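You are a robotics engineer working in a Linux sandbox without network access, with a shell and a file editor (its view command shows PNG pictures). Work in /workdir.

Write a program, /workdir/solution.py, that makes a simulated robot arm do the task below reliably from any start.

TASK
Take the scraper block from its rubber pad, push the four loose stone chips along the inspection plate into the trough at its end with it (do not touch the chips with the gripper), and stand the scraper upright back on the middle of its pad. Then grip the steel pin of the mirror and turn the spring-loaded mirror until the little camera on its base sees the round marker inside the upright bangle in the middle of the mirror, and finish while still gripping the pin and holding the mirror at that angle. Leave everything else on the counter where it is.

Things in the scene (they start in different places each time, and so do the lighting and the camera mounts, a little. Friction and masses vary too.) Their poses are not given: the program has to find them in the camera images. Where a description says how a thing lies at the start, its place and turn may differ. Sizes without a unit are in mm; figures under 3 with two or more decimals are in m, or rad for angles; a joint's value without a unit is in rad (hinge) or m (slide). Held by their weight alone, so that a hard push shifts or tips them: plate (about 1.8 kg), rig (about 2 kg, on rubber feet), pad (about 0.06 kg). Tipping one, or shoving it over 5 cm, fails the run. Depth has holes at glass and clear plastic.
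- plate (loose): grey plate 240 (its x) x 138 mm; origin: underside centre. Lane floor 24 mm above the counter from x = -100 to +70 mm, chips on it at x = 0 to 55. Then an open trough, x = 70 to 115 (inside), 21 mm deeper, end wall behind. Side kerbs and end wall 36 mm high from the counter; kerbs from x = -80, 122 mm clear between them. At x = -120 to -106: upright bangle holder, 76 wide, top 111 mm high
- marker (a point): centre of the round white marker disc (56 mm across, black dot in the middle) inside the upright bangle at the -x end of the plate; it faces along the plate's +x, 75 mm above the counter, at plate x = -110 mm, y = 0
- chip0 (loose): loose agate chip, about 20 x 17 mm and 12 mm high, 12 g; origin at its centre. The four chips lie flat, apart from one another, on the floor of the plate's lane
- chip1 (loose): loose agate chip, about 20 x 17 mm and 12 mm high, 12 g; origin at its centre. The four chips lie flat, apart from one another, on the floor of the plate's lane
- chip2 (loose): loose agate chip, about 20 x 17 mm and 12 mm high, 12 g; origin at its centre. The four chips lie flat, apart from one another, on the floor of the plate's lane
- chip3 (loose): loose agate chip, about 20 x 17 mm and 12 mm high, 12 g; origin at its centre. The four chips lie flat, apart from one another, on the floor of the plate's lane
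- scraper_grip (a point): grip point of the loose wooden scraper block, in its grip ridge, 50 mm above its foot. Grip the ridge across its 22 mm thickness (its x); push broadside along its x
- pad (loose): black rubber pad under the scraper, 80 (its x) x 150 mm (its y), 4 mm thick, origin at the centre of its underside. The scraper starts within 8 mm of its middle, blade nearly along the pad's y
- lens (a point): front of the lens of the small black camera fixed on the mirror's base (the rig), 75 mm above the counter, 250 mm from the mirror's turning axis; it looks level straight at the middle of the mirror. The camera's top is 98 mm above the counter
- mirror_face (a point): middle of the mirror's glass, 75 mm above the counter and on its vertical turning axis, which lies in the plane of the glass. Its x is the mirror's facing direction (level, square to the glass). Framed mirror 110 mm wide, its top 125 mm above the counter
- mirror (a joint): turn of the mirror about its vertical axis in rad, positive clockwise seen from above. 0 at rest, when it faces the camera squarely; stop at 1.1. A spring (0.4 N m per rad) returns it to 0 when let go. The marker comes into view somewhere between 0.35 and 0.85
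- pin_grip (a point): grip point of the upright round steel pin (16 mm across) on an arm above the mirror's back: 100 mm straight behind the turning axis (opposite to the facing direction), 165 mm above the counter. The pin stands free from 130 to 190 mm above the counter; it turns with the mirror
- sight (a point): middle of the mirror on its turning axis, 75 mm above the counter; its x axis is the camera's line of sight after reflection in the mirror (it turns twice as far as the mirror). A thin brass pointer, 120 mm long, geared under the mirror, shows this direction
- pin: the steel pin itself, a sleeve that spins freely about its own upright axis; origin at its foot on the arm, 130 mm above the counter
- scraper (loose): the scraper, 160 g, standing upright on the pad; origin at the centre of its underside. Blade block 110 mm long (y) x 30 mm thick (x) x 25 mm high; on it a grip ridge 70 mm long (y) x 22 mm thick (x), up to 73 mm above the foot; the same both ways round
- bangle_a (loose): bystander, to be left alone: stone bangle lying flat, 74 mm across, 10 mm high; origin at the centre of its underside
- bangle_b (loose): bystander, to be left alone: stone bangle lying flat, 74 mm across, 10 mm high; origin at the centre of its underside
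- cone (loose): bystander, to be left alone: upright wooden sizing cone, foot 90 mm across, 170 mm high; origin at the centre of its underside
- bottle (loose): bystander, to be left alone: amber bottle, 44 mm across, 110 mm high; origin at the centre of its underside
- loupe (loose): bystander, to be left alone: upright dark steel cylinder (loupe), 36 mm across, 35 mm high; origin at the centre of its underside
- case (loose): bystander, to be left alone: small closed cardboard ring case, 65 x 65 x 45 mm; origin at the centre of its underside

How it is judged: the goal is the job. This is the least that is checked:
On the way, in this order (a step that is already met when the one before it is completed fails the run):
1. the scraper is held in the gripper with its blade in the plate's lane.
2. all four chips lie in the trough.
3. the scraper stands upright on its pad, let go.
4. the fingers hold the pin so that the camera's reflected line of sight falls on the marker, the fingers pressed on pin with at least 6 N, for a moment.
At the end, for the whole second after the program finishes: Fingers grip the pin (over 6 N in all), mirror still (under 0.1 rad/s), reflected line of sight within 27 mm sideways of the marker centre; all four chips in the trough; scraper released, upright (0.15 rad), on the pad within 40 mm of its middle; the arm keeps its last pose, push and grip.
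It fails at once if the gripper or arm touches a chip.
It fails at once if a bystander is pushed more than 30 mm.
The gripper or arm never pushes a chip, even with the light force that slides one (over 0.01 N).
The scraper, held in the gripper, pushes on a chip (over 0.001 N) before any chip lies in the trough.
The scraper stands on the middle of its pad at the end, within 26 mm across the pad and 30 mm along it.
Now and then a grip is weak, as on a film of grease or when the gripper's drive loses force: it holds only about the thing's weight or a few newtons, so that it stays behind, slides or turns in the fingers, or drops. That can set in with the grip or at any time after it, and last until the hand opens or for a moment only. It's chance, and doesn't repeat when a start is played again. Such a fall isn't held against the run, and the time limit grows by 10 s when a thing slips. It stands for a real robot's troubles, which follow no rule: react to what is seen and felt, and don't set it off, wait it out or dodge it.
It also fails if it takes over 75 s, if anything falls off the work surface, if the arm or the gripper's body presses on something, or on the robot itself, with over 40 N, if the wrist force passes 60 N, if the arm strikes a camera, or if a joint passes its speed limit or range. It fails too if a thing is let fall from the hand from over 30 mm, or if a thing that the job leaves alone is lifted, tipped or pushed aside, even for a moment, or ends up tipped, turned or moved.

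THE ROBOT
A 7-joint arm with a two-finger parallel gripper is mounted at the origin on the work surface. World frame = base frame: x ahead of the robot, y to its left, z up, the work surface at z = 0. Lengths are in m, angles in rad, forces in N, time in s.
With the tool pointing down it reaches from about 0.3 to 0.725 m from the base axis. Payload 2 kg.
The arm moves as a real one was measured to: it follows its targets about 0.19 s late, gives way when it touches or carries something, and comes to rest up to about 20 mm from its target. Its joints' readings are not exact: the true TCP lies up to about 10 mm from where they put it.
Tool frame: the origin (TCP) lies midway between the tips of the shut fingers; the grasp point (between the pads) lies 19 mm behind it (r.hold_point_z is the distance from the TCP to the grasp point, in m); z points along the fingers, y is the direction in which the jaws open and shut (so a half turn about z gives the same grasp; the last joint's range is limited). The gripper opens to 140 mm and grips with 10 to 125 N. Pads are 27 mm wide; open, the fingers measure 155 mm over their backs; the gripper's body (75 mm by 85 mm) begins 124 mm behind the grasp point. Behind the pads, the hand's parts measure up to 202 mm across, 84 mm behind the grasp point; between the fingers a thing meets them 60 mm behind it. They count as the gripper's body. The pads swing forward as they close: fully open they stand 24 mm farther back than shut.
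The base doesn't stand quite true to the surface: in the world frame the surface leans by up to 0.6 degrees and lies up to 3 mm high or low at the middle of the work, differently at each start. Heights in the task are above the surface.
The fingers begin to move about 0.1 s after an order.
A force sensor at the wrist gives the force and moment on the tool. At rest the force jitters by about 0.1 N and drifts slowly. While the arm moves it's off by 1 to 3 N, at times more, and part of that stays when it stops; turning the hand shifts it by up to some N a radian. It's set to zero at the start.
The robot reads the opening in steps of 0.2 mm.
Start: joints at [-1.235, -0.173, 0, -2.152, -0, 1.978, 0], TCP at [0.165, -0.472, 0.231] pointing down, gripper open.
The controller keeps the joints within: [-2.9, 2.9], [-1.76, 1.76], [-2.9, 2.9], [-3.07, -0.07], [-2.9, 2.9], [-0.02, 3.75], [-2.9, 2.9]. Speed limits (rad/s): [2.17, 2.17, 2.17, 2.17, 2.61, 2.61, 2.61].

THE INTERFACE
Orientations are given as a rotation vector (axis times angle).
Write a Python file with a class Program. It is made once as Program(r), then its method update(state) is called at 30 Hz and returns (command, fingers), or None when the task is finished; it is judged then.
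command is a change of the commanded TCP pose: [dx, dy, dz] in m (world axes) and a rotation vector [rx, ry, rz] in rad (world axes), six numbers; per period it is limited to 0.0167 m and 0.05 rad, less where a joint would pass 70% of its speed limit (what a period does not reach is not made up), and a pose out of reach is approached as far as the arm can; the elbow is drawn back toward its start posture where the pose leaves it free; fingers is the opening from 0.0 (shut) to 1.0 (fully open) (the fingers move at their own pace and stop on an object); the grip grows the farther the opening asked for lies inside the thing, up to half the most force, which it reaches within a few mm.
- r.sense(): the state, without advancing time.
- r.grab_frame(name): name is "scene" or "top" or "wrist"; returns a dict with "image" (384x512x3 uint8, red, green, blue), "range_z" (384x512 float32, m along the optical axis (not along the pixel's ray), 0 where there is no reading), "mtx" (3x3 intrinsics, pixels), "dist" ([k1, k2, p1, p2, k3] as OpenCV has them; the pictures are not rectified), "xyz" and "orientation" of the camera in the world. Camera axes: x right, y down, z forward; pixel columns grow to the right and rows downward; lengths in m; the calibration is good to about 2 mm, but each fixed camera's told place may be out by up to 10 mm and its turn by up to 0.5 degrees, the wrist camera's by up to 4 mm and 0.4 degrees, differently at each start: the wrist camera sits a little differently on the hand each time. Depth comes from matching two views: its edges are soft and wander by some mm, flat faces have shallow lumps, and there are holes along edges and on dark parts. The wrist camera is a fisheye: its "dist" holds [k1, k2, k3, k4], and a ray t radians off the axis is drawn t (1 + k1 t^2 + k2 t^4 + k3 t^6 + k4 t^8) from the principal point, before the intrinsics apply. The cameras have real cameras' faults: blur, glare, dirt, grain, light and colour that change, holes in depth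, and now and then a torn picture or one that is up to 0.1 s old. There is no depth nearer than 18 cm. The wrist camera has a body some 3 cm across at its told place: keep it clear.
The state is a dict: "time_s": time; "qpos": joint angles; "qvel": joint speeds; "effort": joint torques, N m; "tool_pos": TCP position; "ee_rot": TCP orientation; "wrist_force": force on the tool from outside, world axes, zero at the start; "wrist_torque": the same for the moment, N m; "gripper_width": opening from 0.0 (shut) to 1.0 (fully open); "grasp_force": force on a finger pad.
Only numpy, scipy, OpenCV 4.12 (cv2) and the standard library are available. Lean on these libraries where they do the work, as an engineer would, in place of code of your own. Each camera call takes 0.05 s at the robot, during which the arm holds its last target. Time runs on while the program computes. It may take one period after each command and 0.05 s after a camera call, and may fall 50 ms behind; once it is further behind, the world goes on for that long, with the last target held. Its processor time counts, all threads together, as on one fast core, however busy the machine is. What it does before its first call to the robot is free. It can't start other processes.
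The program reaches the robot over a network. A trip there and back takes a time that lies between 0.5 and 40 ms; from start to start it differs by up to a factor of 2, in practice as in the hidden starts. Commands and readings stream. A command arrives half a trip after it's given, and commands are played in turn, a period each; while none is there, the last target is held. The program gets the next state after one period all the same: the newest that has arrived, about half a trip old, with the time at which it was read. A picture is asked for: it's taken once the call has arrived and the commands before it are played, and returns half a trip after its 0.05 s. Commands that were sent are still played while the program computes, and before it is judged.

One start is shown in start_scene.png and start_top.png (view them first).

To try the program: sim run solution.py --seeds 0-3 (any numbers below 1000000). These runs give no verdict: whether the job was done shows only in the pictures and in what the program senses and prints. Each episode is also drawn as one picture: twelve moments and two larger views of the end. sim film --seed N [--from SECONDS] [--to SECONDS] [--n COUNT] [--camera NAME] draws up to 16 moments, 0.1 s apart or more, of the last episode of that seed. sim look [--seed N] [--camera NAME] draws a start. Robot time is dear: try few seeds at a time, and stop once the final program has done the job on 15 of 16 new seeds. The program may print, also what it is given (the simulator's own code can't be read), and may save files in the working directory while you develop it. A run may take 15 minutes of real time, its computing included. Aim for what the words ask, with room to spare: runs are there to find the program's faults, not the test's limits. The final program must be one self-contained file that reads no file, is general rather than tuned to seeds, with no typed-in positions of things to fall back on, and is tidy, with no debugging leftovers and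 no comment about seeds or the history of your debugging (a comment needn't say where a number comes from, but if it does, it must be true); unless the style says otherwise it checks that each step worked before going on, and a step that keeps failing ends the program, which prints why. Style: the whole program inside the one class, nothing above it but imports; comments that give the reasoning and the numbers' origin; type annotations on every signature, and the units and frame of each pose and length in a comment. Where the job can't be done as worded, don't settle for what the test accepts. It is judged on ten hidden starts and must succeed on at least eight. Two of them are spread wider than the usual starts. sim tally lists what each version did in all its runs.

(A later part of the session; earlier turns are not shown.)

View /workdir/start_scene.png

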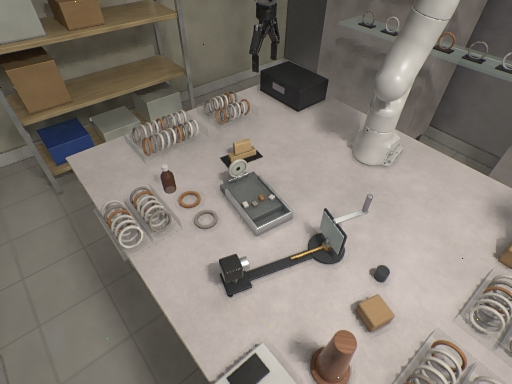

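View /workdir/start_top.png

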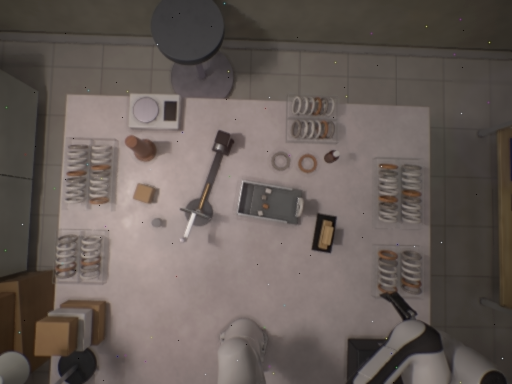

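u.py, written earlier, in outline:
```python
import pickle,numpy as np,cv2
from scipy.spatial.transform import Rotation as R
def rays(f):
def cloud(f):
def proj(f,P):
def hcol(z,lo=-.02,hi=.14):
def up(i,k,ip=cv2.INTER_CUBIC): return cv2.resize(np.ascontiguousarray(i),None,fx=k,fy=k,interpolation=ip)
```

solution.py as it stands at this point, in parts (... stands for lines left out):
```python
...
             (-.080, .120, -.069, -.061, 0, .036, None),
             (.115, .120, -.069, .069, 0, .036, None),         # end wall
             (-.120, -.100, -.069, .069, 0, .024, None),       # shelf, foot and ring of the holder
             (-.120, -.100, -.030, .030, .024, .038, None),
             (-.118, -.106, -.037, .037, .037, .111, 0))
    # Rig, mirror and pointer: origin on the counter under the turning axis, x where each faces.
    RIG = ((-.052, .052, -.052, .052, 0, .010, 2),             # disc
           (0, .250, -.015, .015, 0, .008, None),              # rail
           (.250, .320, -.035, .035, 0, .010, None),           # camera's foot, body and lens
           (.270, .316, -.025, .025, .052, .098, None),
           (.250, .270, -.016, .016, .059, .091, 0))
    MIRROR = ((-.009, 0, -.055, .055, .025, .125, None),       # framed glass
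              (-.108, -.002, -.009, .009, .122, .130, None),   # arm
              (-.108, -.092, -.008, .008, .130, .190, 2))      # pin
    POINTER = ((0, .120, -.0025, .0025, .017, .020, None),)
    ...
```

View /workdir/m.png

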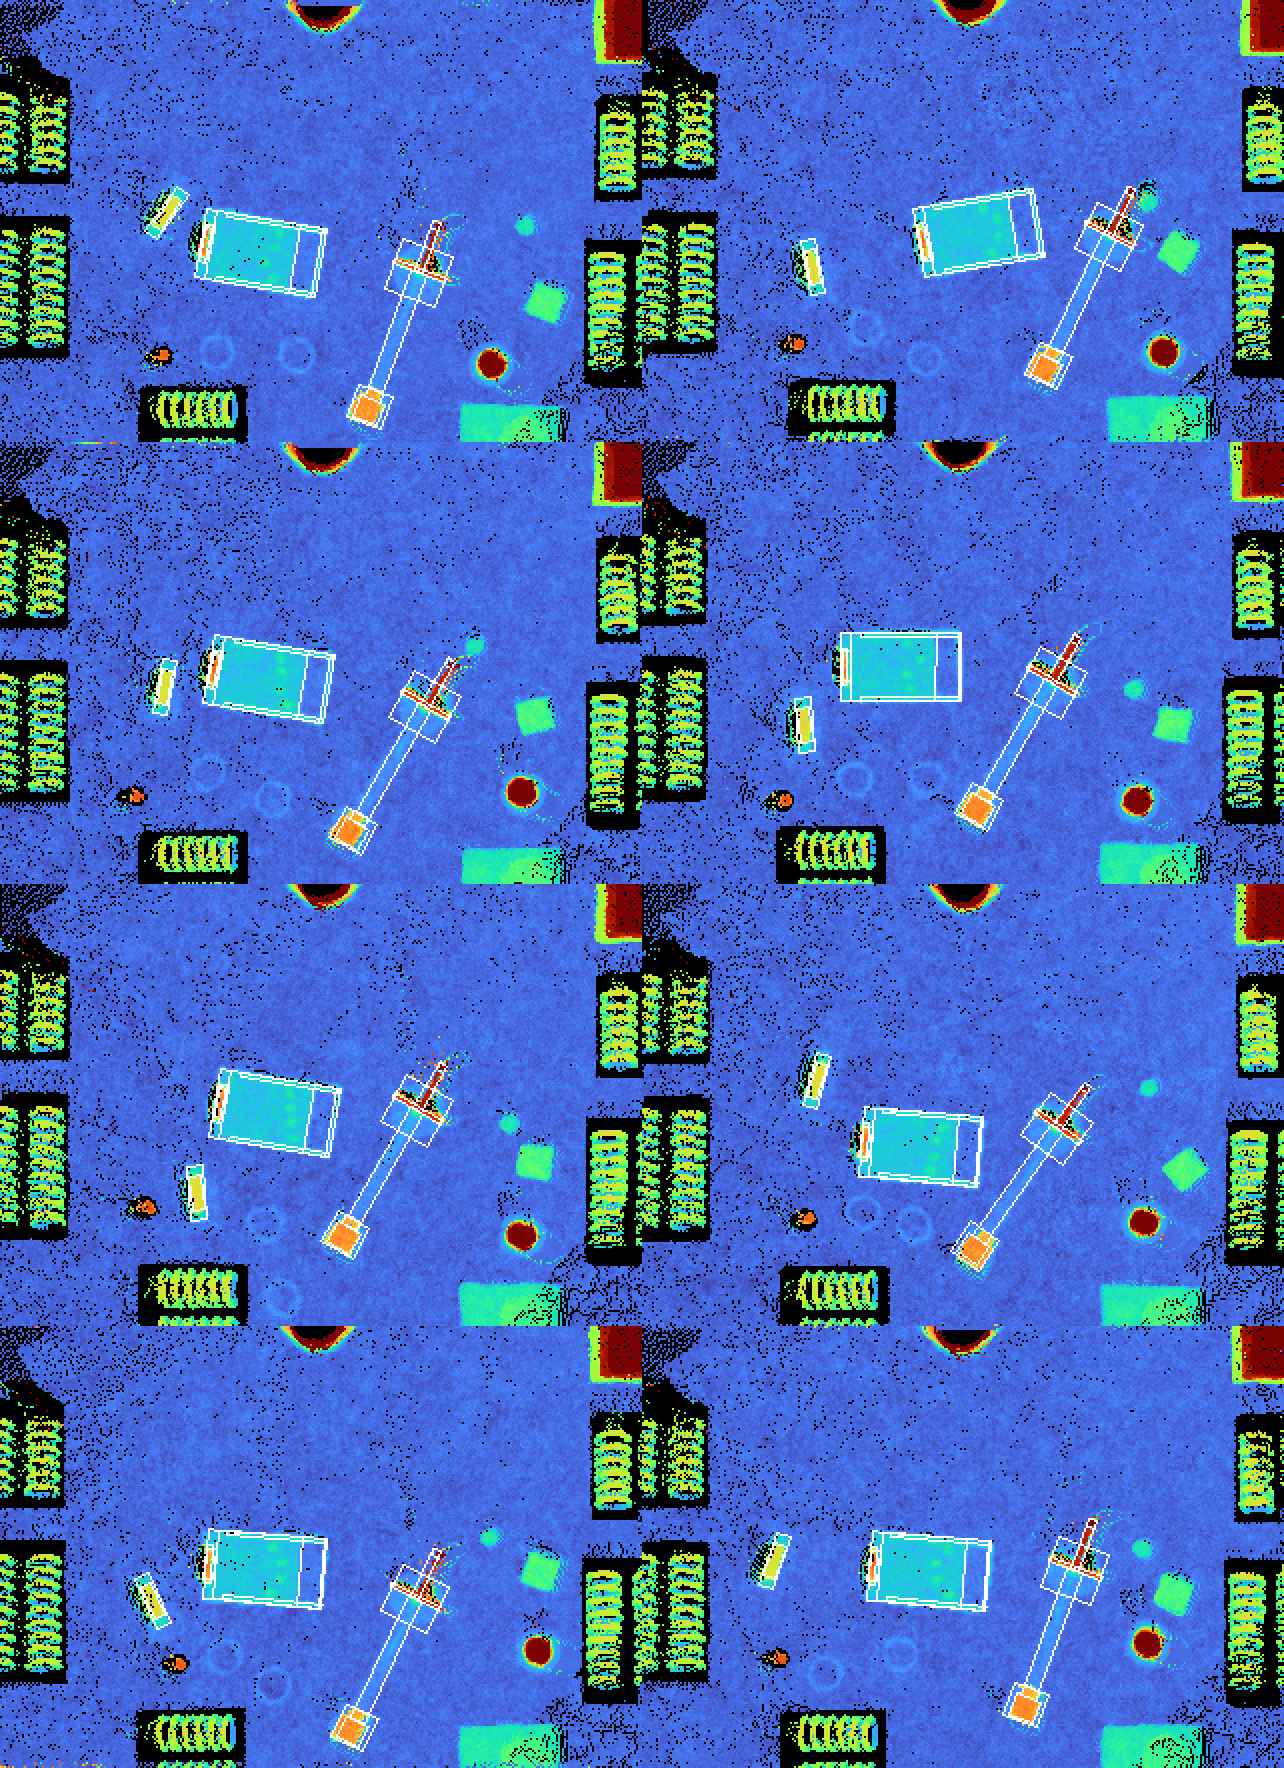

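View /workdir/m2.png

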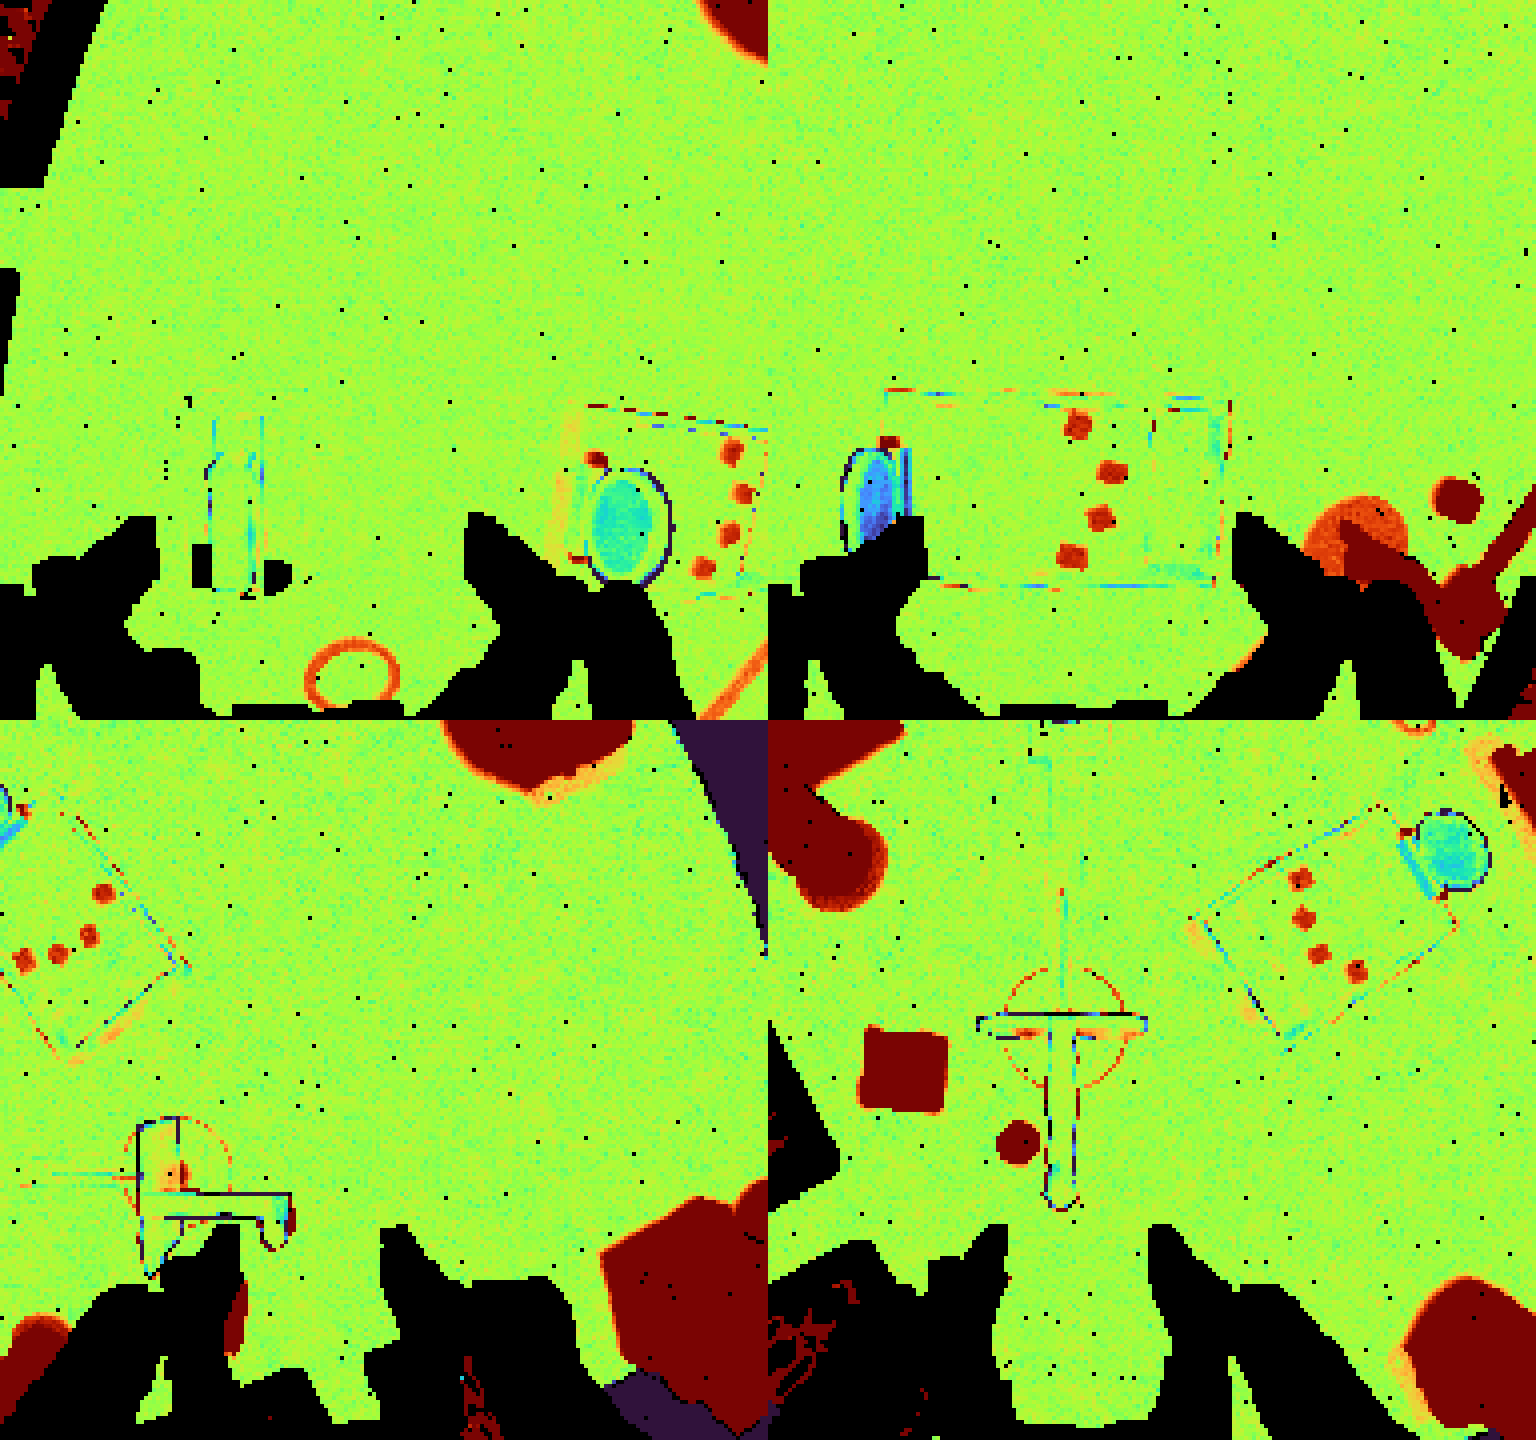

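```bash
cd /workdir; python3 - <<'E'
s=open('solution.py').read()
s=s.replace("(-.052, .052, -.052, .052, 0, .010, 2)","(-.055, .055, -.055, .055, 0, .010, 2)").replace("(-.120, -.100, -.030, .030, .024, .038, None)","(-.120, -.106, -.038, .038, .024, .038, None)").replace("(-.118, -.106, -.037, .037, .037, .111, 0)","(-.117, -.108, -.036, .036, .039, .111, 0)").replace("(-.108, -.002, -.009, .009,","(-.108, -.002, -.008, .008,")
open('solution.py','w').write(s)
E
cat > wrap.txt <<'E'

import pickle as _pk, os as _os
_Base = Program
class Program(_Base):
    def __init__(s, r):
        s.L=[]; s.F=[]; s.M=[]; o=s
        class W:
            hold_point_z=r.hold_point_z
            def sense(w): return r.sense()
            def grab_frame(w,n):
                f=r.grab_frame(n); o.F.append((n,o.state,f,dict(plate=o.plate,rig=o.rig,pad=o.pad,scraper=o.scraper,in_hand=o.in_hand,mount=o.mount,mount_error=o.mount_error))); return f
        super().__init__(W())
    def _fit(s,view,bodies,scales,*a,**k):
        p,m=super()._fit(view,bodies,scales,*a,**k); s.M.append((s.state['time_s'],len(bodies(p)[0][1]),p,m)); return p,m
    def inject(s,out): return out
    def update(s, st):
        try: out=super().update(st)
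        except Exception:
            import traceback; print(traceback.format_exc()); out=None
        s.L.append((st,s.goal.copy(),s.error.copy(),s.trim.copy(),np.linalg.inv(s.plate)@s._hand()@s.in_hand))
        if out is None:
            for n in ('wrist','scene','scene','top'): s.r.grab_frame(n)
            tag='%05d'%(abs(s.F[1][2]['xyz'][0])*1e7%1e5); print('log',tag,'mount',s.mount_error.round(4),'min match %.2f'%min(m[3] for m in s.M))
            _pk.dump((s.L,s.F,s.M),open(f'/workdir/data/r_{tag}.pkl','wb'))
            return None
        return s.inject(out)
E
cat > run.sh <<'E'
cat solution.py wrap.txt $2 > dev.py; sim run dev.py --seeds $1 > out.txt; sed 's/peaks (.*limit)://' out.txt | grep -v printed:
awk '/^seed [0-9]+:/{s=$2;sub(":","",s)} $1=="log"{system("mv data/r_"$2".pkl data/run"s".pkl")}' out.txt
E
cat > lg.py <<'E'
from u import *
import sys
L,F,M=pickle.load(open(f'data/run{sys.argv[1]}.pkl','rb'));a,b,k=float(sys.argv[2]),float(sys.argv[3]),int(sys.argv[4])
f=lambda v,n=0:' '.join(f'{x:.{n}f}' for x in v)
o=[(st['time_s'],f"goal {f(g[:4]*1e3)} | err {f(e[:3]*1e3,1)} {f(e[3:]*1e3)} | trim {f(t*1e3)} | F {f(st['wrist_force'],1)} | w {st['gripper_width']*140:.1f} {st['grasp_force']:.0f}N | bl {f(B[:3,3]*1e3,1)}") for st,g,e,t,B in L[::k]]
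o+=[(t,f"    FIT {n} {f(p*1e3,1)} m {m:.2f}") for t,n,p,m in M]
for t,s in sorted(o):
    if a<=t<=b: print(f'{t:.2f}',s)
E
time sh run.sh 1; python3 lg.py 1 0 80 9
```

```text
seed 1: ran (50.01 s, 3.37 s of it while the program computed)
   {'wrist_N': 15.75, 'joint_speed': 0.48}
     25.9 s  chips seen by area: 0.0 in the lane, 3.9 in the trough
     35.2 s  the hand has bumped into something; trying again
     48.3 s  holding the mirror at 0.534 rad, -2 mm off the marker
    log 76079 mount [ 0.0027 -0.0008  0.    ] min match 0.85
seed 1 drawn, picture: /workdir/pics/film_10_1.png
1 run
0.00 goal 164 -469 227 -1234 | err 0.4 0.2 -0.0 -0 -0 1 | trim 0 0 -0 -0 -0 0 | F 0.0 0.0 0.0 | w 140.0 0N | bl -439.8 392.5 226.7
3.91 goal 199 -454 227 -1106 | err 33.0 14.8 -0.1 -1 -1 122 | trim 2 1 -0 -0 -0 6 | F -1.7 -0.3 -0.2 | w 101.0 0N | bl -439.4 390.4 226.6
4.21 goal 280 -418 226 -806 | err 65.3 30.1 -0.1 1 -9 241 | trim 9 5 0 0 -3 34 | F 0.0 -1.1 -0.2 | w 56.0 0N | bl -427.6 338.7 226.2
4.51 goal 384 -372 226 -424 | err 77.4 24.9 0.5 2 -9 281 | trim 14 4 1 1 -10 54 | F 0.3 1.9 0.4 | w 56.0 0N | bl -393.2 239.7 225.2
4.81 goal 479 -330 225 -74 | err 68.5 25.7 -2.2 3 10 245 | trim 20 1 -0 5 -10 66 | F 0.2 0.9 0.9 | w 56.0 0N | bl -370.6 130.2 227.5
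5.11 goal 537 -304 211 140 | err 30.7 12.1 -11.1 -6 14 127 | trim 17 -2 0 4 5 65 | F 1.5 1.9 -0.0 | w 56.0 0N | bl -348.5 29.0 222.0
5.41 goal 546 -300 151 175 | err -0.5 -0.7 -50.9 -12 -5 -5 | trim 12 -5 -4 -1 9 48 | F -0.3 1.6 0.1 | w 56.0 0N | bl -338.9 -13.8 201.7
5.71 goal 546 -300 130 175 | err -5.4 3.6 -1.2 -16 -7 -15 | trim 6 -5 -7 -13 4 31 | F 0.0 0.6 -3.1 | w 56.0 0N | bl -343.9 -17.9 131.2
6.01 goal 546 -300 130 175 | err -4.5 2.0 7.8 -5 -4 -20 | trim 4 -3 5 -23 -3 18 | F 0.0 1.5 -0.3 | w 56.0 0N | bl -342.2 -17.3 122.2
6.31 goal 546 -300 130 175 | err -4.4 5.1 -6.3 16 7 -18 | trim -1 -0 2 -16 3 2 | F 0.4 1.4 0.5 | w 56.0 0N | bl -345.2 -16.7 136.3
6.61 goal 546 -300 130 175 | err 4.3 1.7 2.8 4 -9 -9 | trim 1 3 3 -8 -1 -7 | F 0.6 1.2 -0.1 | w 56.0 0N | bl -340.4 -8.7 127.2
6.88     FIT 1 3.8 1.5 2.4 m 1.00
6.88     FIT 2 0.9 -3.6 -66.4 m 0.85
6.88     FIT 8 0.5 0.1 -0.2 m 0.90
7.12 goal 546 -301 128 177 | err 2.1 -0.4 1.6 -23 4 2 | trim 3 2 4 -7 -7 -12 | F 0.4 1.4 0.3 | w 56.0 0N | bl -315.4 -7.8 126.7
7.42 goal 551 -324 97 221 | err 4.1 -24.3 -29.3 -16 6 41 | trim 4 0 3 -15 -6 -8 | F 0.1 2.0 1.0 | w 56.0 0N | bl -314.3 -10.9 126.6
7.72 goal 552 -327 92 228 | err 5.8 -4.2 -0.9 -1 -0 19 | trim 6 -6 -4 -17 -3 6 | F 0.4 0.4 -0.4 | w 56.0 0N | bl -337.6 -5.9 93.1
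8.03 goal 552 -327 92 228 | err -3.7 3.8 6.9 1 5 2 | trim 8 -4 4 -19 -5 11 | F 0.1 2.2 0.1 | w 56.0 0N | bl -347.1 -13.8 85.3
8.32 goal 552 -327 92 228 | err -8.0 2.1 -2.2 7 11 -4 | trim 1 -2 4 -14 5 8 | F 0.6 1.7 -0.1 | w 56.0 0N | bl -346.1 -18.3 94.4
8.62 goal 552 -327 92 228 | err -1.1 4.6 1.1 5 -1 3 | trim -1 1 4 -10 7 9 | F 0.3 1.3 -0.1 | w 56.0 0N | bl -347.4 -11.1 91.1
8.93 goal 552 -327 83 228 | err -2.9 1.4 -8.1 7 -2 -3 | trim -3 3 5 -5 6 8 | F 0.1 1.6 0.1 | w 56.0 0N | bl -344.6 -13.4 91.0
9.22 goal 552 -327 45 228 | err 5.8 -0.1 -36.1 0 -13 2 | trim -2 4 0 -2 1 7 | F 0.9 1.5 1.3 | w 56.0 0N | bl -341.6 -5.2 81.0
9.53 goal 552 -327 37 228 | err 5.0 -3.3 1.1 -3 -7 -2 | trim 3 2 -4 -3 -6 8 | F 0.2 1.6 -1.3 | w 56.0 0N | bl -338.6 -6.5 36.1
9.82 goal 552 -327 37 228 | err 0.4 0.7 6.1 2 0 0 | trim 5 1 4 -5 -11 7 | F 0.8 1.4 0.2 | w 56.0 0N | bl -343.4 -10.3 31.1
10.12 goal 552 -327 37 228 | err -4.5 2.3 -2.0 7 12 1 | trim 3 3 4 0 -3 7 | F 0.6 1.4 0.5 | w 56.0 0N | bl -345.8 -14.9 39.2
10.43 goal 552 -327 37 228 | err -1.6 1.1 -1.0 3 4 0 | trim 1 4 3 3 1 8 | F 0.5 1.4 0.1 | w 56.0 0N | bl -344.1 -12.2 38.2
10.72 goal 552 -327 37 228 | err -1.0 0.8 -0.6 2 3 0 | trim -0 5 2 5 4 8 | F 0.5 1.3 -0.2 | w 56.0 0N | bl -343.7 -11.7 37.8
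11.03 goal 552 -327 37 228 | err -0.7 -0.4 -0.6 0 1 0 | trim -1 5 2 6 5 8 | F 0.4 1.8 -0.7 | w 20.3 61N | bl -342.5 -11.6 37.8
11.09     FIT 2 0.4 0.3 0.4 -1.2 m 0.92
11.41 goal 552 -327 68 228 | err -0.4 -0.2 30.5 1 2 -0 | trim -1 4 2 6 6 8 | F 1.5 1.5 -1.0 | w 20.3 61N | bl -342.2 -11.3 4.2
11.71 goal 553 -327 118 228 | err 2.8 1.1 49.8 -4 -12 1 | trim 0 4 16 4 1 8 | F 0.1 0.2 -4.2 | w 20.3 61N | bl -342.6 -7.9 35.0
12.01 goal 553 -327 121 228 | err -2.3 0.6 -19.9 7 11 1 | trim -1 6 12 7 2 9 | F 0.9 0.9 1.1 | w 20.3 61N | bl -343.5 -13.8 107.6
12.31 goal 553 -327 121 228 | err 8.8 -5.0 4.4 -13 -23 0 | trim 2 4 3 5 -2 9 | F 0.3 1.6 -3.2 | w 20.3 61N | bl -335.2 -2.8 83.2
12.61 goal 553 -327 121 228 | err 0.9 0.1 4.1 -3 -5 -0 | trim 6 2 9 -2 -14 10 | F 0.4 1.6 -1.7 | w 20.3 61N | bl -342.0 -10.2 83.5
12.71     FIT 2 -0.2 -0.1 0.1 -10.2 m 0.91
12.99 goal 531 -331 121 228 | err -23.6 -2.8 -2.1 0 6 -1 | trim 4 2 8 -1 -12 8 | F 0.7 1.5 -1.6 | w 20.3 61N | bl -343.6 -13.2 89.8
13.29 goal 463 -343 121 228 | err -62.1 -7.0 4.1 -3 -11 -1 | trim -5 3 9 -2 -16 8 | F 2.6 2.7 -2.4 | w 20.3 61N | bl -345.9 18.1 83.6
13.59 goal 412 -352 121 228 | err -29.3 3.7 -3.0 -5 -7 5 | trim -12 7 10 -5 -26 9 | F -1.2 -0.7 -2.3 | w 20.3 61N | bl -350.7 104.0 90.7
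13.89 goal 409 -352 121 228 | err 10.4 -6.7 -3.4 -5 3 0 | trim -3 9 6 -9 -27 12 | F -0.9 1.6 -2.1 | w 20.3 61N | bl -333.6 143.9 91.1
14.19 goal 409 -352 121 228 | err 5.5 -8.1 -0.4 -1 8 -8 | trim 4 2 6 -11 -22 8 | F 0.8 1.7 -1.4 | w 20.3 61N | bl -333.3 138.7 88.1
14.46     FIT 2 0.0 0.0 -0.0 3.4 m 0.92
14.57 goal 409 -351 121 228 | err -0.4 -1.5 0.7 4 13 -7 | trim 5 -2 5 -11 -15 2 | F 0.0 1.6 -2.1 | w 20.3 61N | bl -340.0 134.0 86.9
14.87 goal 404 -325 121 223 | err -5.7 25.4 1.6 3 11 -12 | trim 5 -1 6 -9 -7 -3 | F -0.0 0.9 -1.6 | w 20.3 61N | bl -340.7 133.5 86.0
15.17 goal 394 -269 121 213 | err -16.7 52.1 4.1 -8 -1 -11 | trim -0 8 8 -11 -3 -8 | F 0.7 -0.3 -2.6 | w 20.3 61N | bl -311.4 127.6 83.5
15.47 goal 381 -197 121 199 | err -14.2 50.6 -1.5 -5 -11 -17 | trim -7 13 9 -18 -9 -12 | F 0.2 1.1 -2.0 | w 20.3 61N | bl -236.6 130.1 89.1
15.77 goal 369 -128 121 186 | err -4.2 46.9 -2.3 2 -12 -13 | trim -6 14 7 -16 -18 -17 | F 0.2 2.2 -3.7 | w 20.3 61N | bl -161.1 139.4 90.0
16.07 goal 361 -79 121 177 | err -3.8 28.8 0.1 5 -4 -9 | trim -4 12 7 -15 -24 -20 | F -0.2 1.4 -3.2 | w 20.3 61N | bl -93.7 136.5 87.5
16.37 goal 358 -62 121 174 | err -0.2 7.4 -0.9 9 10 -1 | trim -3 10 6 -8 -20 -20 | F -0.0 1.8 -2.0 | w 20.3 61N | bl -55.7 135.8 88.5
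16.50     FIT 2 -0.0 -0.0 0.1 -4.3 m 0.90
16.75 goal 375 -59 121 174 | err 20.1 1.8 -0.4 10 -1 4 | trim -1 8 6 -2 -14 -18 | F 0.0 1.7 -1.5 | w 20.3 61N | bl -46.7 137.4 88.2
17.05 goal 443 -47 121 174 | err 69.6 8.7 -5.0 2 14 5 | trim 11 8 4 3 -11 -15 | F -1.7 1.0 -2.3 | w 20.3 61N | bl -44.7 118.4 92.7
17.35 goal 490 -39 121 174 | err 31.7 1.6 -9.6 -0 20 0 | trim 23 7 -3 3 6 -12 | F 1.1 1.1 -2.1 | w 20.3 61N | bl -44.2 31.9 97.3
17.65 goal 491 -39 121 174 | err -12.3 -4.3 15.1 -19 -13 3 | trim 15 3 0 -5 7 -11 | F 1.6 1.1 -3.5 | w 20.3 61N | bl -45.2 -12.5 72.5
17.95 goal 491 -39 121 174 | err -11.5 -1.2 0.8 -7 -1 1 | trim 6 2 8 -15 -1 -10 | F 0.6 1.4 -1.9 | w 20.3 61N | bl -48.6 -11.5 86.8
18.25 goal 491 -39 121 174 | err -0.4 -2.0 -1.3 -2 -5 0 | trim 1 0 5 -17 0 -10 | F 1.0 1.5 -1.8 | w 20.3 61N | bl -46.0 -0.6 89.0
18.28     FIT 2 0.0 0.2 -0.1 9.9 m 0.91
18.28     FIT 8 0.2 -2.4 2.6 m 0.90
18.63 goal 492 -39 90 176 | err 4.0 0.7 -29.9 0 -17 4 | trim 3 0 4 -18 -9 -8 | F 0.7 1.3 -1.2 | w 20.3 61N | bl -47.9 5.4 86.5
18.93 goal 493 -38 79 177 | err 3.5 -0.5 -6.3 3 -2 0 | trim 5 0 -3 -17 -10 -7 | F 0.5 0.8 -2.0 | w 20.3 61N | bl -47.0 3.4 52.3
19.23 goal 493 -38 79 177 | err 1.3 0.2 8.0 -1 -5 2 | trim 8 -0 4 -18 -16 -7 | F 1.0 0.7 -2.3 | w 20.3 61N | bl -47.9 1.5 38.0
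19.53 goal 493 -38 79 177 | err -5.1 -0.4 0.2 1 12 -1 | trim 5 -0 6 -18 -11 -7 | F 0.5 1.1 -1.8 | w 20.3 61N | bl -48.6 -5.4 45.8
19.83 goal 493 -38 79 177 | err -2.6 0.5 0.8 1 5 1 | trim 2 -0 7 -17 -5 -7 | F 0.4 1.0 -2.1 | w 20.3 61N | bl -49.0 -2.6 45.2
20.13 goal 493 -38 74 177 | err -1.9 -0.1 -4.4 0 3 -0 | trim 1 0 7 -17 -3 -7 | F 0.2 1.2 -2.0 | w 20.3 61N | bl -48.3 -1.9 45.0
20.43 goal 493 -38 60 177 | err 3.3 -0.0 -14.0 -0 -7 1 | trim 0 0 4 -16 -3 -7 | F 0.8 1.8 -2.2 | w 20.3 61N | bl -47.4 3.5 41.0
20.73 goal 493 -38 60 177 | err 5.5 0.2 -7.3 2 -9 1 | trim 5 0 -0 -16 -10 -6 | F -1.7 1.3 8.1 | w 20.3 62N | bl -47.2 5.8 34.3
21.03 goal 493 -38 60 177 | err 0.4 0.1 1.9 0 1 1 | trim 7 0 -4 -15 -13 -6 | F 0.7 1.3 -2.2 | w 20.3 61N | bl -48.0 0.4 25.1
21.33 goal 493 -38 60 177 | err -0.6 0.1 2.9 0 2 1 | trim 7 0 -1 -15 -11 -5 | F 0.1 1.1 0.8 | w 20.3 61N | bl -48.3 -0.6 24.1
21.63     FIT 2 -0.0 0.1 0.0 4.5 m 0.93
21.63     FIT 8 1.3 0.1 2.6 m 0.91
21.63 goal 493 -38 60 177 | err -0.6 0.3 2.8 3 2 1 | trim 6 1 1 -15 -9 -4 | F 0.2 1.0 1.0 | w 20.3 61N | bl -49.5 -0.4 24.2
22.01 goal 491 -27 60 177 | err -2.7 11.0 2.8 4 1 1 | trim 6 1 3 -13 -8 -4 | F 0.6 0.5 -0.5 | w 20.3 61N | bl -49.3 -0.5 24.2
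22.31 goal 487 -5 60 178 | err -7.6 20.1 2.7 4 0 -4 | trim 3 5 5 -11 -6 -6 | F 1.0 0.6 -2.0 | w 20.3 61N | bl -36.5 -3.8 24.3
22.61 goal 484 14 60 179 | err -5.9 11.8 2.4 5 -2 -4 | trim -1 6 7 -8 -6 -10 | F 0.7 1.6 -1.7 | w 20.3 61N | bl -8.4 -3.6 24.7
22.91 goal 483 19 60 180 | err -0.2 3.4 -0.1 6 -1 -3 | trim -1 6 8 -4 -7 -13 | F 0.7 1.7 -1.7 | w 20.3 61N | bl 5.9 0.5 27.1
23.11     FIT 2 -0.2 0.3 0.0 -1.4 m 0.91
23.11     FIT 8 0.1 -0.7 -1.4 m 0.94
23.29 goal 482 21 60 179 | err 0.2 3.0 -0.3 7 -2 -2 | trim -1 7 7 1 -7 -14 | F 0.5 1.4 -1.6 | w 20.3 61N | bl 8.5 1.6 27.3
23.59 goal 480 38 60 179 | err -1.7 15.4 0.1 3 -3 -1 | trim -1 8 7 5 -9 -15 | F 0.3 0.8 -1.5 | w 20.3 61N | bl 12.7 1.7 26.9
23.89 goal 476 61 60 178 | err -2.8 17.2 0.6 2 -3 -2 | trim -1 11 8 7 -11 -16 | F 0.7 1.1 -2.0 | w 20.3 61N | bl 34.0 0.7 26.4
24.19 goal 474 75 60 178 | err -0.9 6.8 -0.2 1 -1 -2 | trim -1 10 8 8 -13 -17 | F 0.3 1.5 -1.1 | w 20.3 61N | bl 59.1 0.4 27.2
24.46     FIT 2 0.1 -1.0 -0.0 0.0 m 0.93
24.46     FIT 8 -0.0 -0.8 1.7 m 0.93
24.57 goal 474 75 60 178 | err 0.8 -1.6 -0.2 3 -2 0 | trim 0 9 8 9 -13 -17 | F 0.3 1.3 -2.0 | w 20.3 61N | bl 66.7 1.2 27.3
24.88 goal 479 49 61 178 | err 5.4 -25.4 0.5 2 -2 7 | trim 1 7 7 10 -14 -16 | F 0.2 1.9 -1.8 | w 20.3 61N | bl 64.3 1.3 27.2
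25.18 goal 487 3 62 179 | err 9.8 -36.8 1.7 1 -3 14 | trim 3 0 8 11 -16 -5 | F 1.3 2.2 -1.5 | w 20.3 61N | bl 30.1 3.4 27.2
25.48 goal 493 -31 63 180 | err 8.5 -17.9 -1.7 1 5 8 | trim 7 1 8 12 -17 2 | F 0.5 0.4 -1.8 | w 20.3 61N | bl -23.8 5.1 31.5
25.77 goal 494 -36 63 180 | err 0.7 -1.7 -3.3 0 12 2 | trim 8 3 5 12 -8 6 | F 0.3 1.3 -1.6 | w 20.3 61N | bl -46.2 -0.0 33.3
25.88     FIT 2 0.0 0.1 0.0 -0.0 m 0.92
25.88     FIT 8 -0.3 1.5 1.4 m 0.91
26.16 goal 495 -36 87 179 | err -0.8 0.2 24.8 -2 6 0 | trim 8 4 6 12 -3 6 | F 0.1 1.0 -2.4 | w 20.3 61N | bl -47.8 -2.6 28.4
26.46 goal 495 -36 121 179 | err -4.6 1.0 31.6 -3 -7 1 | trim 6 4 15 10 -5 6 | F 0.6 2.1 -3.4 | w 20.3 61N | bl -49.1 -6.1 56.1
26.76 goal 495 -36 121 179 | err -5.4 0.2 -15.3 -4 14 1 | trim 1 5 11 7 -1 8 | F 0.2 1.1 0.5 | w 20.3 61N | bl -48.6 -7.7 103.0
27.06 goal 495 -36 121 179 | err 8.6 -1.6 1.3 -5 -21 -1 | trim 3 4 5 4 -4 7 | F -0.2 2.0 -2.5 | w 20.3 61N | bl -44.0 6.8 86.4
27.32     FIT 2 -0.2 0.0 -0.1 3.9 m 0.91
27.44 goal 493 -36 121 179 | err -0.9 -1.6 1.0 -7 -3 -1 | trim 7 3 7 0 -14 6 | F 0.3 1.7 -1.9 | w 20.3 61N | bl -45.8 -0.7 86.6
27.74 goal 443 -45 121 179 | err -48.9 -9.9 1.1 -6 -6 1 | trim 4 1 7 -4 -16 6 | F 1.4 1.6 -1.5 | w 20.3 61N | bl -46.3 1.4 86.5
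28.04 goal 376 -58 121 179 | err -58.2 -8.7 1.7 -4 -21 7 | trim -10 -1 9 -8 -27 10 | F 1.7 1.7 -2.4 | w 20.3 61N | bl -49.1 60.6 85.9
28.34 goal 360 -61 121 179 | err -0.1 -0.4 -4.9 -3 11 3 | trim -12 0 7 -11 -29 14 | F -0.6 0.7 -1.5 | w 20.3 61N | bl -47.0 134.5 92.6
28.64 goal 360 -61 121 179 | err 13.5 -2.9 -1.5 -5 13 1 | trim -1 -1 5 -14 -16 15 | F 0.0 0.8 -2.1 | w 20.3 61N | bl -42.1 147.3 89.2
28.94 goal 360 -61 121 179 | err 4.7 -1.3 0.1 -3 0 -1 | trim 6 -3 4 -17 -13 15 | F 0.6 1.4 -1.7 | w 20.3 61N | bl -45.2 139.3 87.5
29.01     FIT 2 -0.0 -0.1 0.1 3.8 m 0.90
29.32 goal 363 -75 121 182 | err 4.9 -15.0 1.3 -1 0 1 | trim 8 -4 5 -18 -13 14 | F 0.3 1.7 -2.0 | w 20.3 61N | bl -46.7 137.3 86.4
29.62 goal 372 -123 121 190 | err 9.2 -42.4 -2.2 4 5 5 | trim 10 -9 4 -17 -11 13 | F 0.7 2.4 -2.0 | w 20.3 61N | bl -67.3 136.4 89.9
29.92 goal 384 -191 121 202 | err 10.7 -52.1 -2.1 -3 8 12 | trim 12 -15 2 -17 -5 15 | F -0.1 0.2 -1.5 | w 20.3 61N | bl -126.8 136.0 89.8
30.22 goal 397 -263 121 215 | err 9.9 -52.6 -0.9 -0 4 10 | trim 13 -18 1 -19 -0 17 | F 0.5 2.1 -2.1 | w 20.3 61N | bl -199.9 135.2 88.6
30.52 goal 408 -321 121 225 | err 7.7 -34.1 -0.4 13 -1 4 | trim 14 -18 1 -12 -0 15 | F -0.1 0.1 -1.9 | w 20.3 61N | bl -277.5 136.5 88.1
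30.82 goal 413 -349 121 230 | err -0.6 -10.6 3.0 11 3 1 | trim 12 -13 2 -3 3 14 | F 0.4 -0.2 -1.6 | w 20.3 61N | bl -330.9 132.5 84.7
31.12 goal 414 -351 121 230 | err -2.5 7.8 2.5 6 -5 -1 | trim 10 -6 4 3 0 12 | F 0.5 0.7 -2.2 | w 20.3 61N | bl -350.7 134.1 85.2
31.42 goal 414 -351 121 230 | err -5.2 3.7 2.5 2 -5 -8 | trim 7 -1 6 6 -4 9 | F 0.6 1.4 -1.4 | w 20.3 61N | bl -347.0 130.7 85.1
31.72 goal 414 -351 121 230 | err -3.3 5.5 1.9 0 -4 -3 | trim 4 2 8 6 -7 4 | F -0.1 1.1 -1.9 | w 20.3 61N | bl -348.4 132.9 85.7
31.95     FIT 2 0.3 0.1 0.1 -9.3 m 0.92
32.10 goal 418 -350 121 230 | err 2.0 1.2 -0.2 -5 11 -7 | trim 2 5 8 6 -9 1 | F 0.2 1.5 -2.1 | w 20.3 61N | bl -343.0 132.0 88.0
32.40 goal 471 -340 121 230 | err 50.0 4.5 -1.0 -8 14 -8 | trim 4 4 8 1 -4 -5 | F -1.2 1.1 -2.9 | w 20.3 61N | bl -337.5 125.2 88.8
32.70 goal 538 -328 121 230 | err 53.5 2.3 -8.6 -1 18 -5 | trim 16 1 4 -1 7 -9 | F -0.3 1.3 -1.1 | w 20.3 61N | bl -335.1 60.5 96.3
33.00 goal 556 -325 121 230 | err 0.2 -2.9 5.3 -5 2 -4 | trim 14 -3 2 -3 13 -13 | F 1.0 2.5 -1.4 | w 20.3 61N | bl -339.3 -10.3 82.4
33.30 goal 556 -325 121 230 | err -8.3 2.8 6.0 -6 -3 4 | trim 6 -4 8 -8 11 -13 | F 0.7 1.1 -1.7 | w 20.3 61N | bl -346.4 -17.5 81.7
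33.60 goal 556 -325 121 230 | err -6.4 4.1 -2.5 -2 1 5 | trim 0 -1 8 -11 11 -9 | F 0.1 1.3 -1.5 | w 20.3 61N | bl -347.4 -15.5 90.2
33.80     FIT 2 -0.1 0.1 -0.1 -3.8 m 0.91
33.80     FIT 8 -1.3 2.6 -7.7 m 0.94
33.98 goal 556 -325 119 230 | err 0.4 -0.5 -0.4 -11 -15 1 | trim -1 1 9 -15 6 -7 | F 0.3 1.2 -2.0 | w 20.3 61N | bl -339.9 -14.4 85.9
34.28 goal 556 -325 101 230 | err 0.2 0.0 -18.1 -4 -6 -1 | trim -1 0 7 -20 -2 -7 | F 0.1 1.0 -1.0 | w 20.3 61N | bl -340.8 -14.8 85.4
34.58 goal 556 -325 72 230 | err 4.3 -2.9 -25.4 -2 -2 -1 | trim 1 -1 3 -22 -5 -8 | F -0.1 1.2 -0.8 | w 20.3 61N | bl -337.3 -11.3 63.9
34.88 goal 556 -325 46 230 | err 2.5 -1.6 -17.4 -0 -2 -0 | trim 3 -3 0 -23 -7 -8 | F 0.5 0.4 -2.8 | w 20.3 61N | bl -339.0 -12.9 30.2
35.18 goal 556 -325 36 230 | err 0.9 -0.0 -3.5 -0 -2 0 | trim 4 -3 2 -23 -10 -8 | F 0.1 0.9 -2.3 | w 20.3 61N | bl -340.8 -14.2 6.0
35.32     FIT 2 0.1 -0.1 -0.1 8.2 m 0.93
35.56 goal 556 -325 36 230 | err 0.8 0.4 -1.8 0 -10 2 | trim 0 0 0 -0 -1 0 | F 0.0 2.0 1.0 | w 20.3 62N | bl -341.2 -14.0 4.3
35.86 goal 556 -325 36 230 | err 1.5 0.6 -0.7 -2 -8 4 | trim 1 0 -0 -2 -6 2 | F 0.1 1.7 0.5 | w 42.7 0N | bl -341.2 -13.3 3.2
36.16 goal 555 -325 67 229 | err 1.0 0.2 32.4 -2 -3 3 | trim 3 1 1 -3 -11 6 | F 0.1 1.6 -0.4 | w 56.0 0N | bl -341.1 -13.2 1.4
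36.46 goal 554 -325 124 226 | err -5.3 1.3 51.6 2 11 -0 | trim 1 2 14 -2 -7 7 | F 0.6 0.4 -0.7 | w 56.0 0N | bl -343.8 -18.4 38.6
36.76 goal 554 -325 130 226 | err -2.1 -0.2 -17.7 3 17 3 | trim -2 2 9 -0 2 9 | F -0.3 1.5 2.9 | w 56.0 0N | bl -341.8 -15.5 114.2
37.06 goal 554 -325 130 226 | err 6.2 -4.7 2.6 -14 -14 3 | trim -0 1 -0 -3 5 12 | F -0.6 1.1 -0.8 | w 56.0 0N | bl -335.2 -7.2 94.0
37.36 goal 554 -325 130 226 | err 0.3 -1.3 4.1 -7 -4 3 | trim 3 -2 5 -13 -4 14 | F 0.3 1.9 0.3 | w 56.0 0N | bl -339.8 -12.7 92.4
37.46     FIT 2 1.0 0.1 1.8 15.9 -18.1 -3.5 m 0.85
37.74 goal 554 -325 155 226 | err -1.6 0.8 22.5 -1 6 -0 | trim 1 -2 5 -14 -2 15 | F 0.3 1.4 -0.2 | w 56.0 0N | bl -342.6 -14.9 98.8
38.04 goal 553 -317 214 249 | err -3.3 8.9 54.2 -1 3 21 | trim -0 -1 15 -14 2 14 | F -0.5 1.6 -2.2 | w 56.0 0N | bl -342.5 -15.4 126.4
38.34 goal 542 -272 225 381 | err -13.4 40.6 -13.0 1 19 114 | trim -3 3 12 -14 8 23 | F 0.1 0.6 3.1 | w 56.0 0N | bl -329.1 -17.3 204.5
38.64 goal 522 -192 225 614 | err -19.0 60.2 2.2 -13 -20 183 | trim -8 9 2 -19 9 39 | F 1.2 1.8 -1.2 | w 56.0 0N | bl -267.2 -12.6 189.3
38.94 goal 497 -89 225 919 | err -24.4 74.6 -0.7 1 -13 224 | trim -13 12 7 -28 -10 53 | F -0.5 2.4 -0.5 | w 56.0 0N | bl -176.3 -8.1 192.2
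39.24 goal 468 26 225 1257 | err -15.4 80.1 -8.3 20 2 238 | trim -14 14 0 -19 -17 61 | F -1.7 3.4 0.9 | w 56.0 0N | bl -62.7 9.6 199.9
39.54 goal 440 139 225 1587 | err -13.8 78.4 5.5 13 -2 228 | trim -9 15 1 -10 -24 64 | F -0.5 1.9 -0.3 | w 56.0 0N | bl 55.1 18.8 186.0
39.84 goal 416 235 225 1869 | err -10.8 65.6 -0.1 10 18 186 | trim -7 16 3 -2 -20 64 | F -1.7 3.0 0.3 | w 56.0 0N | bl 166.6 25.6 191.6
40.14 goal 399 302 225 2067 | err -3.8 46.6 -2.0 3 24 122 | trim -1 18 2 4 -7 58 | F -2.6 3.3 -0.2 | w 56.0 0N | bl 256.1 33.7 193.5
40.44 goal 392 333 225 2158 | err -3.0 12.6 2.0 -16 -2 45 | trim 2 15 1 -4 -0 50 | F -0.9 2.0 -0.0 | w 56.0 0N | bl 322.1 31.4 189.5
40.74 goal 391 334 225 2162 | err 1.2 -7.0 2.0 -4 -5 -16 | trim 3 9 4 -11 -5 35 | F -1.5 2.1 -0.1 | w 56.0 0N | bl 343.2 32.3 189.6
41.04 goal 391 334 225 2162 | err -3.1 -1.7 0.4 -4 -6 -5 | trim 3 5 4 -14 -9 26 | F -0.7 1.3 0.5 | w 56.0 0N | bl 337.2 29.0 191.1
41.08     FIT 8 -2.0 2.1 -7.3 m 0.95
41.08     FIT 9 0.3 -1.0 2.7 m 0.89
41.60 goal 407 322 207 2134 | err 14.0 -13.5 -16.8 12 -26 -38 | trim 3 1 3 -11 -19 14 | F -1.5 1.7 0.8 | w 56.0 0N | bl 335.9 40.4 190.6
41.90 goal 409 321 205 2130 | err -1.1 5.2 -0.5 3 -6 1 | trim 3 1 0 -8 -27 8 | F -0.4 0.7 -0.4 | w 56.0 0N | bl 313.3 26.2 172.0
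42.20 goal 409 321 205 2130 | err 3.9 -0.5 2.8 2 -5 -14 | trim 4 5 3 -6 -32 6 | F -1.6 1.5 0.5 | w 56.0 0N | bl 319.8 30.2 168.7
42.50 goal 409 321 205 2130 | err 0.4 1.4 0.9 0 -1 -5 | trim 6 4 4 -5 -34 -3 | F -0.8 0.7 0.2 | w 56.0 0N | bl 317.4 26.9 170.4
42.80 goal 409 321 182 2130 | err 0.1 1.0 -22.6 -1 0 -3 | trim 6 6 4 -6 -34 -4 | F -1.1 0.7 0.2 | w 56.0 0N | bl 317.8 26.6 170.9
43.10 goal 409 321 151 2130 | err -0.2 -1.1 -27.8 -2 5 -2 | trim 6 5 -4 -7 -31 -6 | F -2.1 1.8 0.3 | w 56.0 0N | bl 319.8 25.7 144.9
43.40 goal 409 321 146 2130 | err 0.2 2.1 7.2 5 -8 -0 | trim 6 6 -2 -5 -33 -7 | F -1.5 0.8 -1.3 | w 56.0 0N | bl 316.6 27.1 105.6
43.70 goal 409 321 146 2130 | err -0.2 -2.3 2.0 -2 3 -2 | trim 6 5 3 -4 -36 -8 | F -1.5 1.0 0.3 | w 56.0 0N | bl 321.1 25.6 110.7
44.00 goal 409 321 146 2130 | err -2.4 -0.8 -0.2 -5 6 2 | trim 5 4 3 -8 -32 -7 | F -1.2 1.1 0.6 | w 56.0 0N | bl 319.2 23.5 112.9
44.30 goal 409 321 146 2130 | err -1.4 -2.0 -0.2 -5 6 -1 | trim 3 3 3 -11 -27 -6 | F -1.3 1.5 0.1 | w 56.0 0N | bl 320.6 24.3 112.9
44.50     FIT 5 -1.4 0.7 3.6 0.4 m 0.88
44.50     FIT 8 1.5 0.1 6.1 m 0.95
44.68 goal 408 322 146 2134 | err -2.9 0.1 0.0 -2 7 4 | trim 2 2 3 -15 -23 -7 | F -1.1 1.1 -0.3 | w 56.0 0N | bl 317.9 22.1 112.7
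44.98 goal 408 322 146 2134 | err -1.0 -0.6 0.3 -0 4 1 | trim 1 2 3 -16 -19 -5 | F -1.1 1.0 -0.2 | w 56.0 0N | bl 319.0 23.9 112.4
45.28 goal 408 322 146 2134 | err -0.2 -0.3 0.0 0 3 2 | trim 0 1 3 -16 -16 -4 | F -1.1 1.6 0.4 | w 56.0 0N | bl 318.4 24.3 112.3
45.58 goal 408 322 146 2134 | err -0.0 -0.0 0.0 1 2 2 | trim 1 1 3 -15 -15 -2 | F -0.3 0.7 1.0 | w 13.6 61N | bl 317.9 24.3 112.5
45.88 goal 408 323 146 2134 | err 0.7 1.5 0.0 1 2 3 | trim 1 1 4 -15 -13 -0 | F -1.3 1.1 1.0 | w 13.6 61N | bl 317.7 24.4 112.5
46.18 goal 412 329 146 2134 | err 4.0 7.8 0.0 0 2 3 | trim 2 2 4 -14 -12 2 | F -0.3 0.7 -0.8 | w 13.6 61N | bl 317.9 24.4 112.6
46.48 goal 419 339 146 2134 | err 7.0 11.7 0.0 -1 1 -2 | trim 4 6 3 -14 -11 3 | F -0.9 0.8 -0.1 | w 13.6 61N | bl 323.1 20.3 112.6
46.78 goal 428 348 146 2134 | err 7.4 8.9 0.0 -1 -1 -8 | trim 6 8 3 -15 -11 -2 | F -1.1 -0.6 -0.2 | w 13.6 61N | bl 333.8 9.6 112.5
47.08 goal 436 356 146 2134 | err 7.1 6.6 0.0 0 -2 -3 | trim 8 9 3 -16 -12 -6 | F -1.9 0.2 0.4 | w 13.6 61N | bl 341.7 -1.1 112.4
47.38 goal 442 360 146 2134 | err 4.5 3.3 0.0 1 -3 -2 | trim 9 9 3 -15 -14 -7 | F -2.5 -0.8 0.6 | w 13.6 61N | bl 347.3 -10.8 112.4
47.68 goal 443 361 146 2134 | err 0.3 0.2 0.0 1 -3 -1 | trim 9 9 3 -14 -17 -8 | F -2.5 -0.5 0.7 | w 13.6 61N | bl 350.0 -16.8 112.3
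47.98 goal 443 361 146 2134 | err -0.2 -0.1 0.0 1 -3 -1 | trim 9 9 3 -14 -17 -8 | F -2.5 -0.4 0.9 | w 13.6 61N | bl 350.3 -17.6 112.3
48.18     FIT 5 0.4 0.4 -0.0 -3.1 m 0.91
48.18     FIT 8 -0.2 -0.1 5.0 m 0.96

real	1m1.675s
user	0m0.037s
sys	0m0.007s
```

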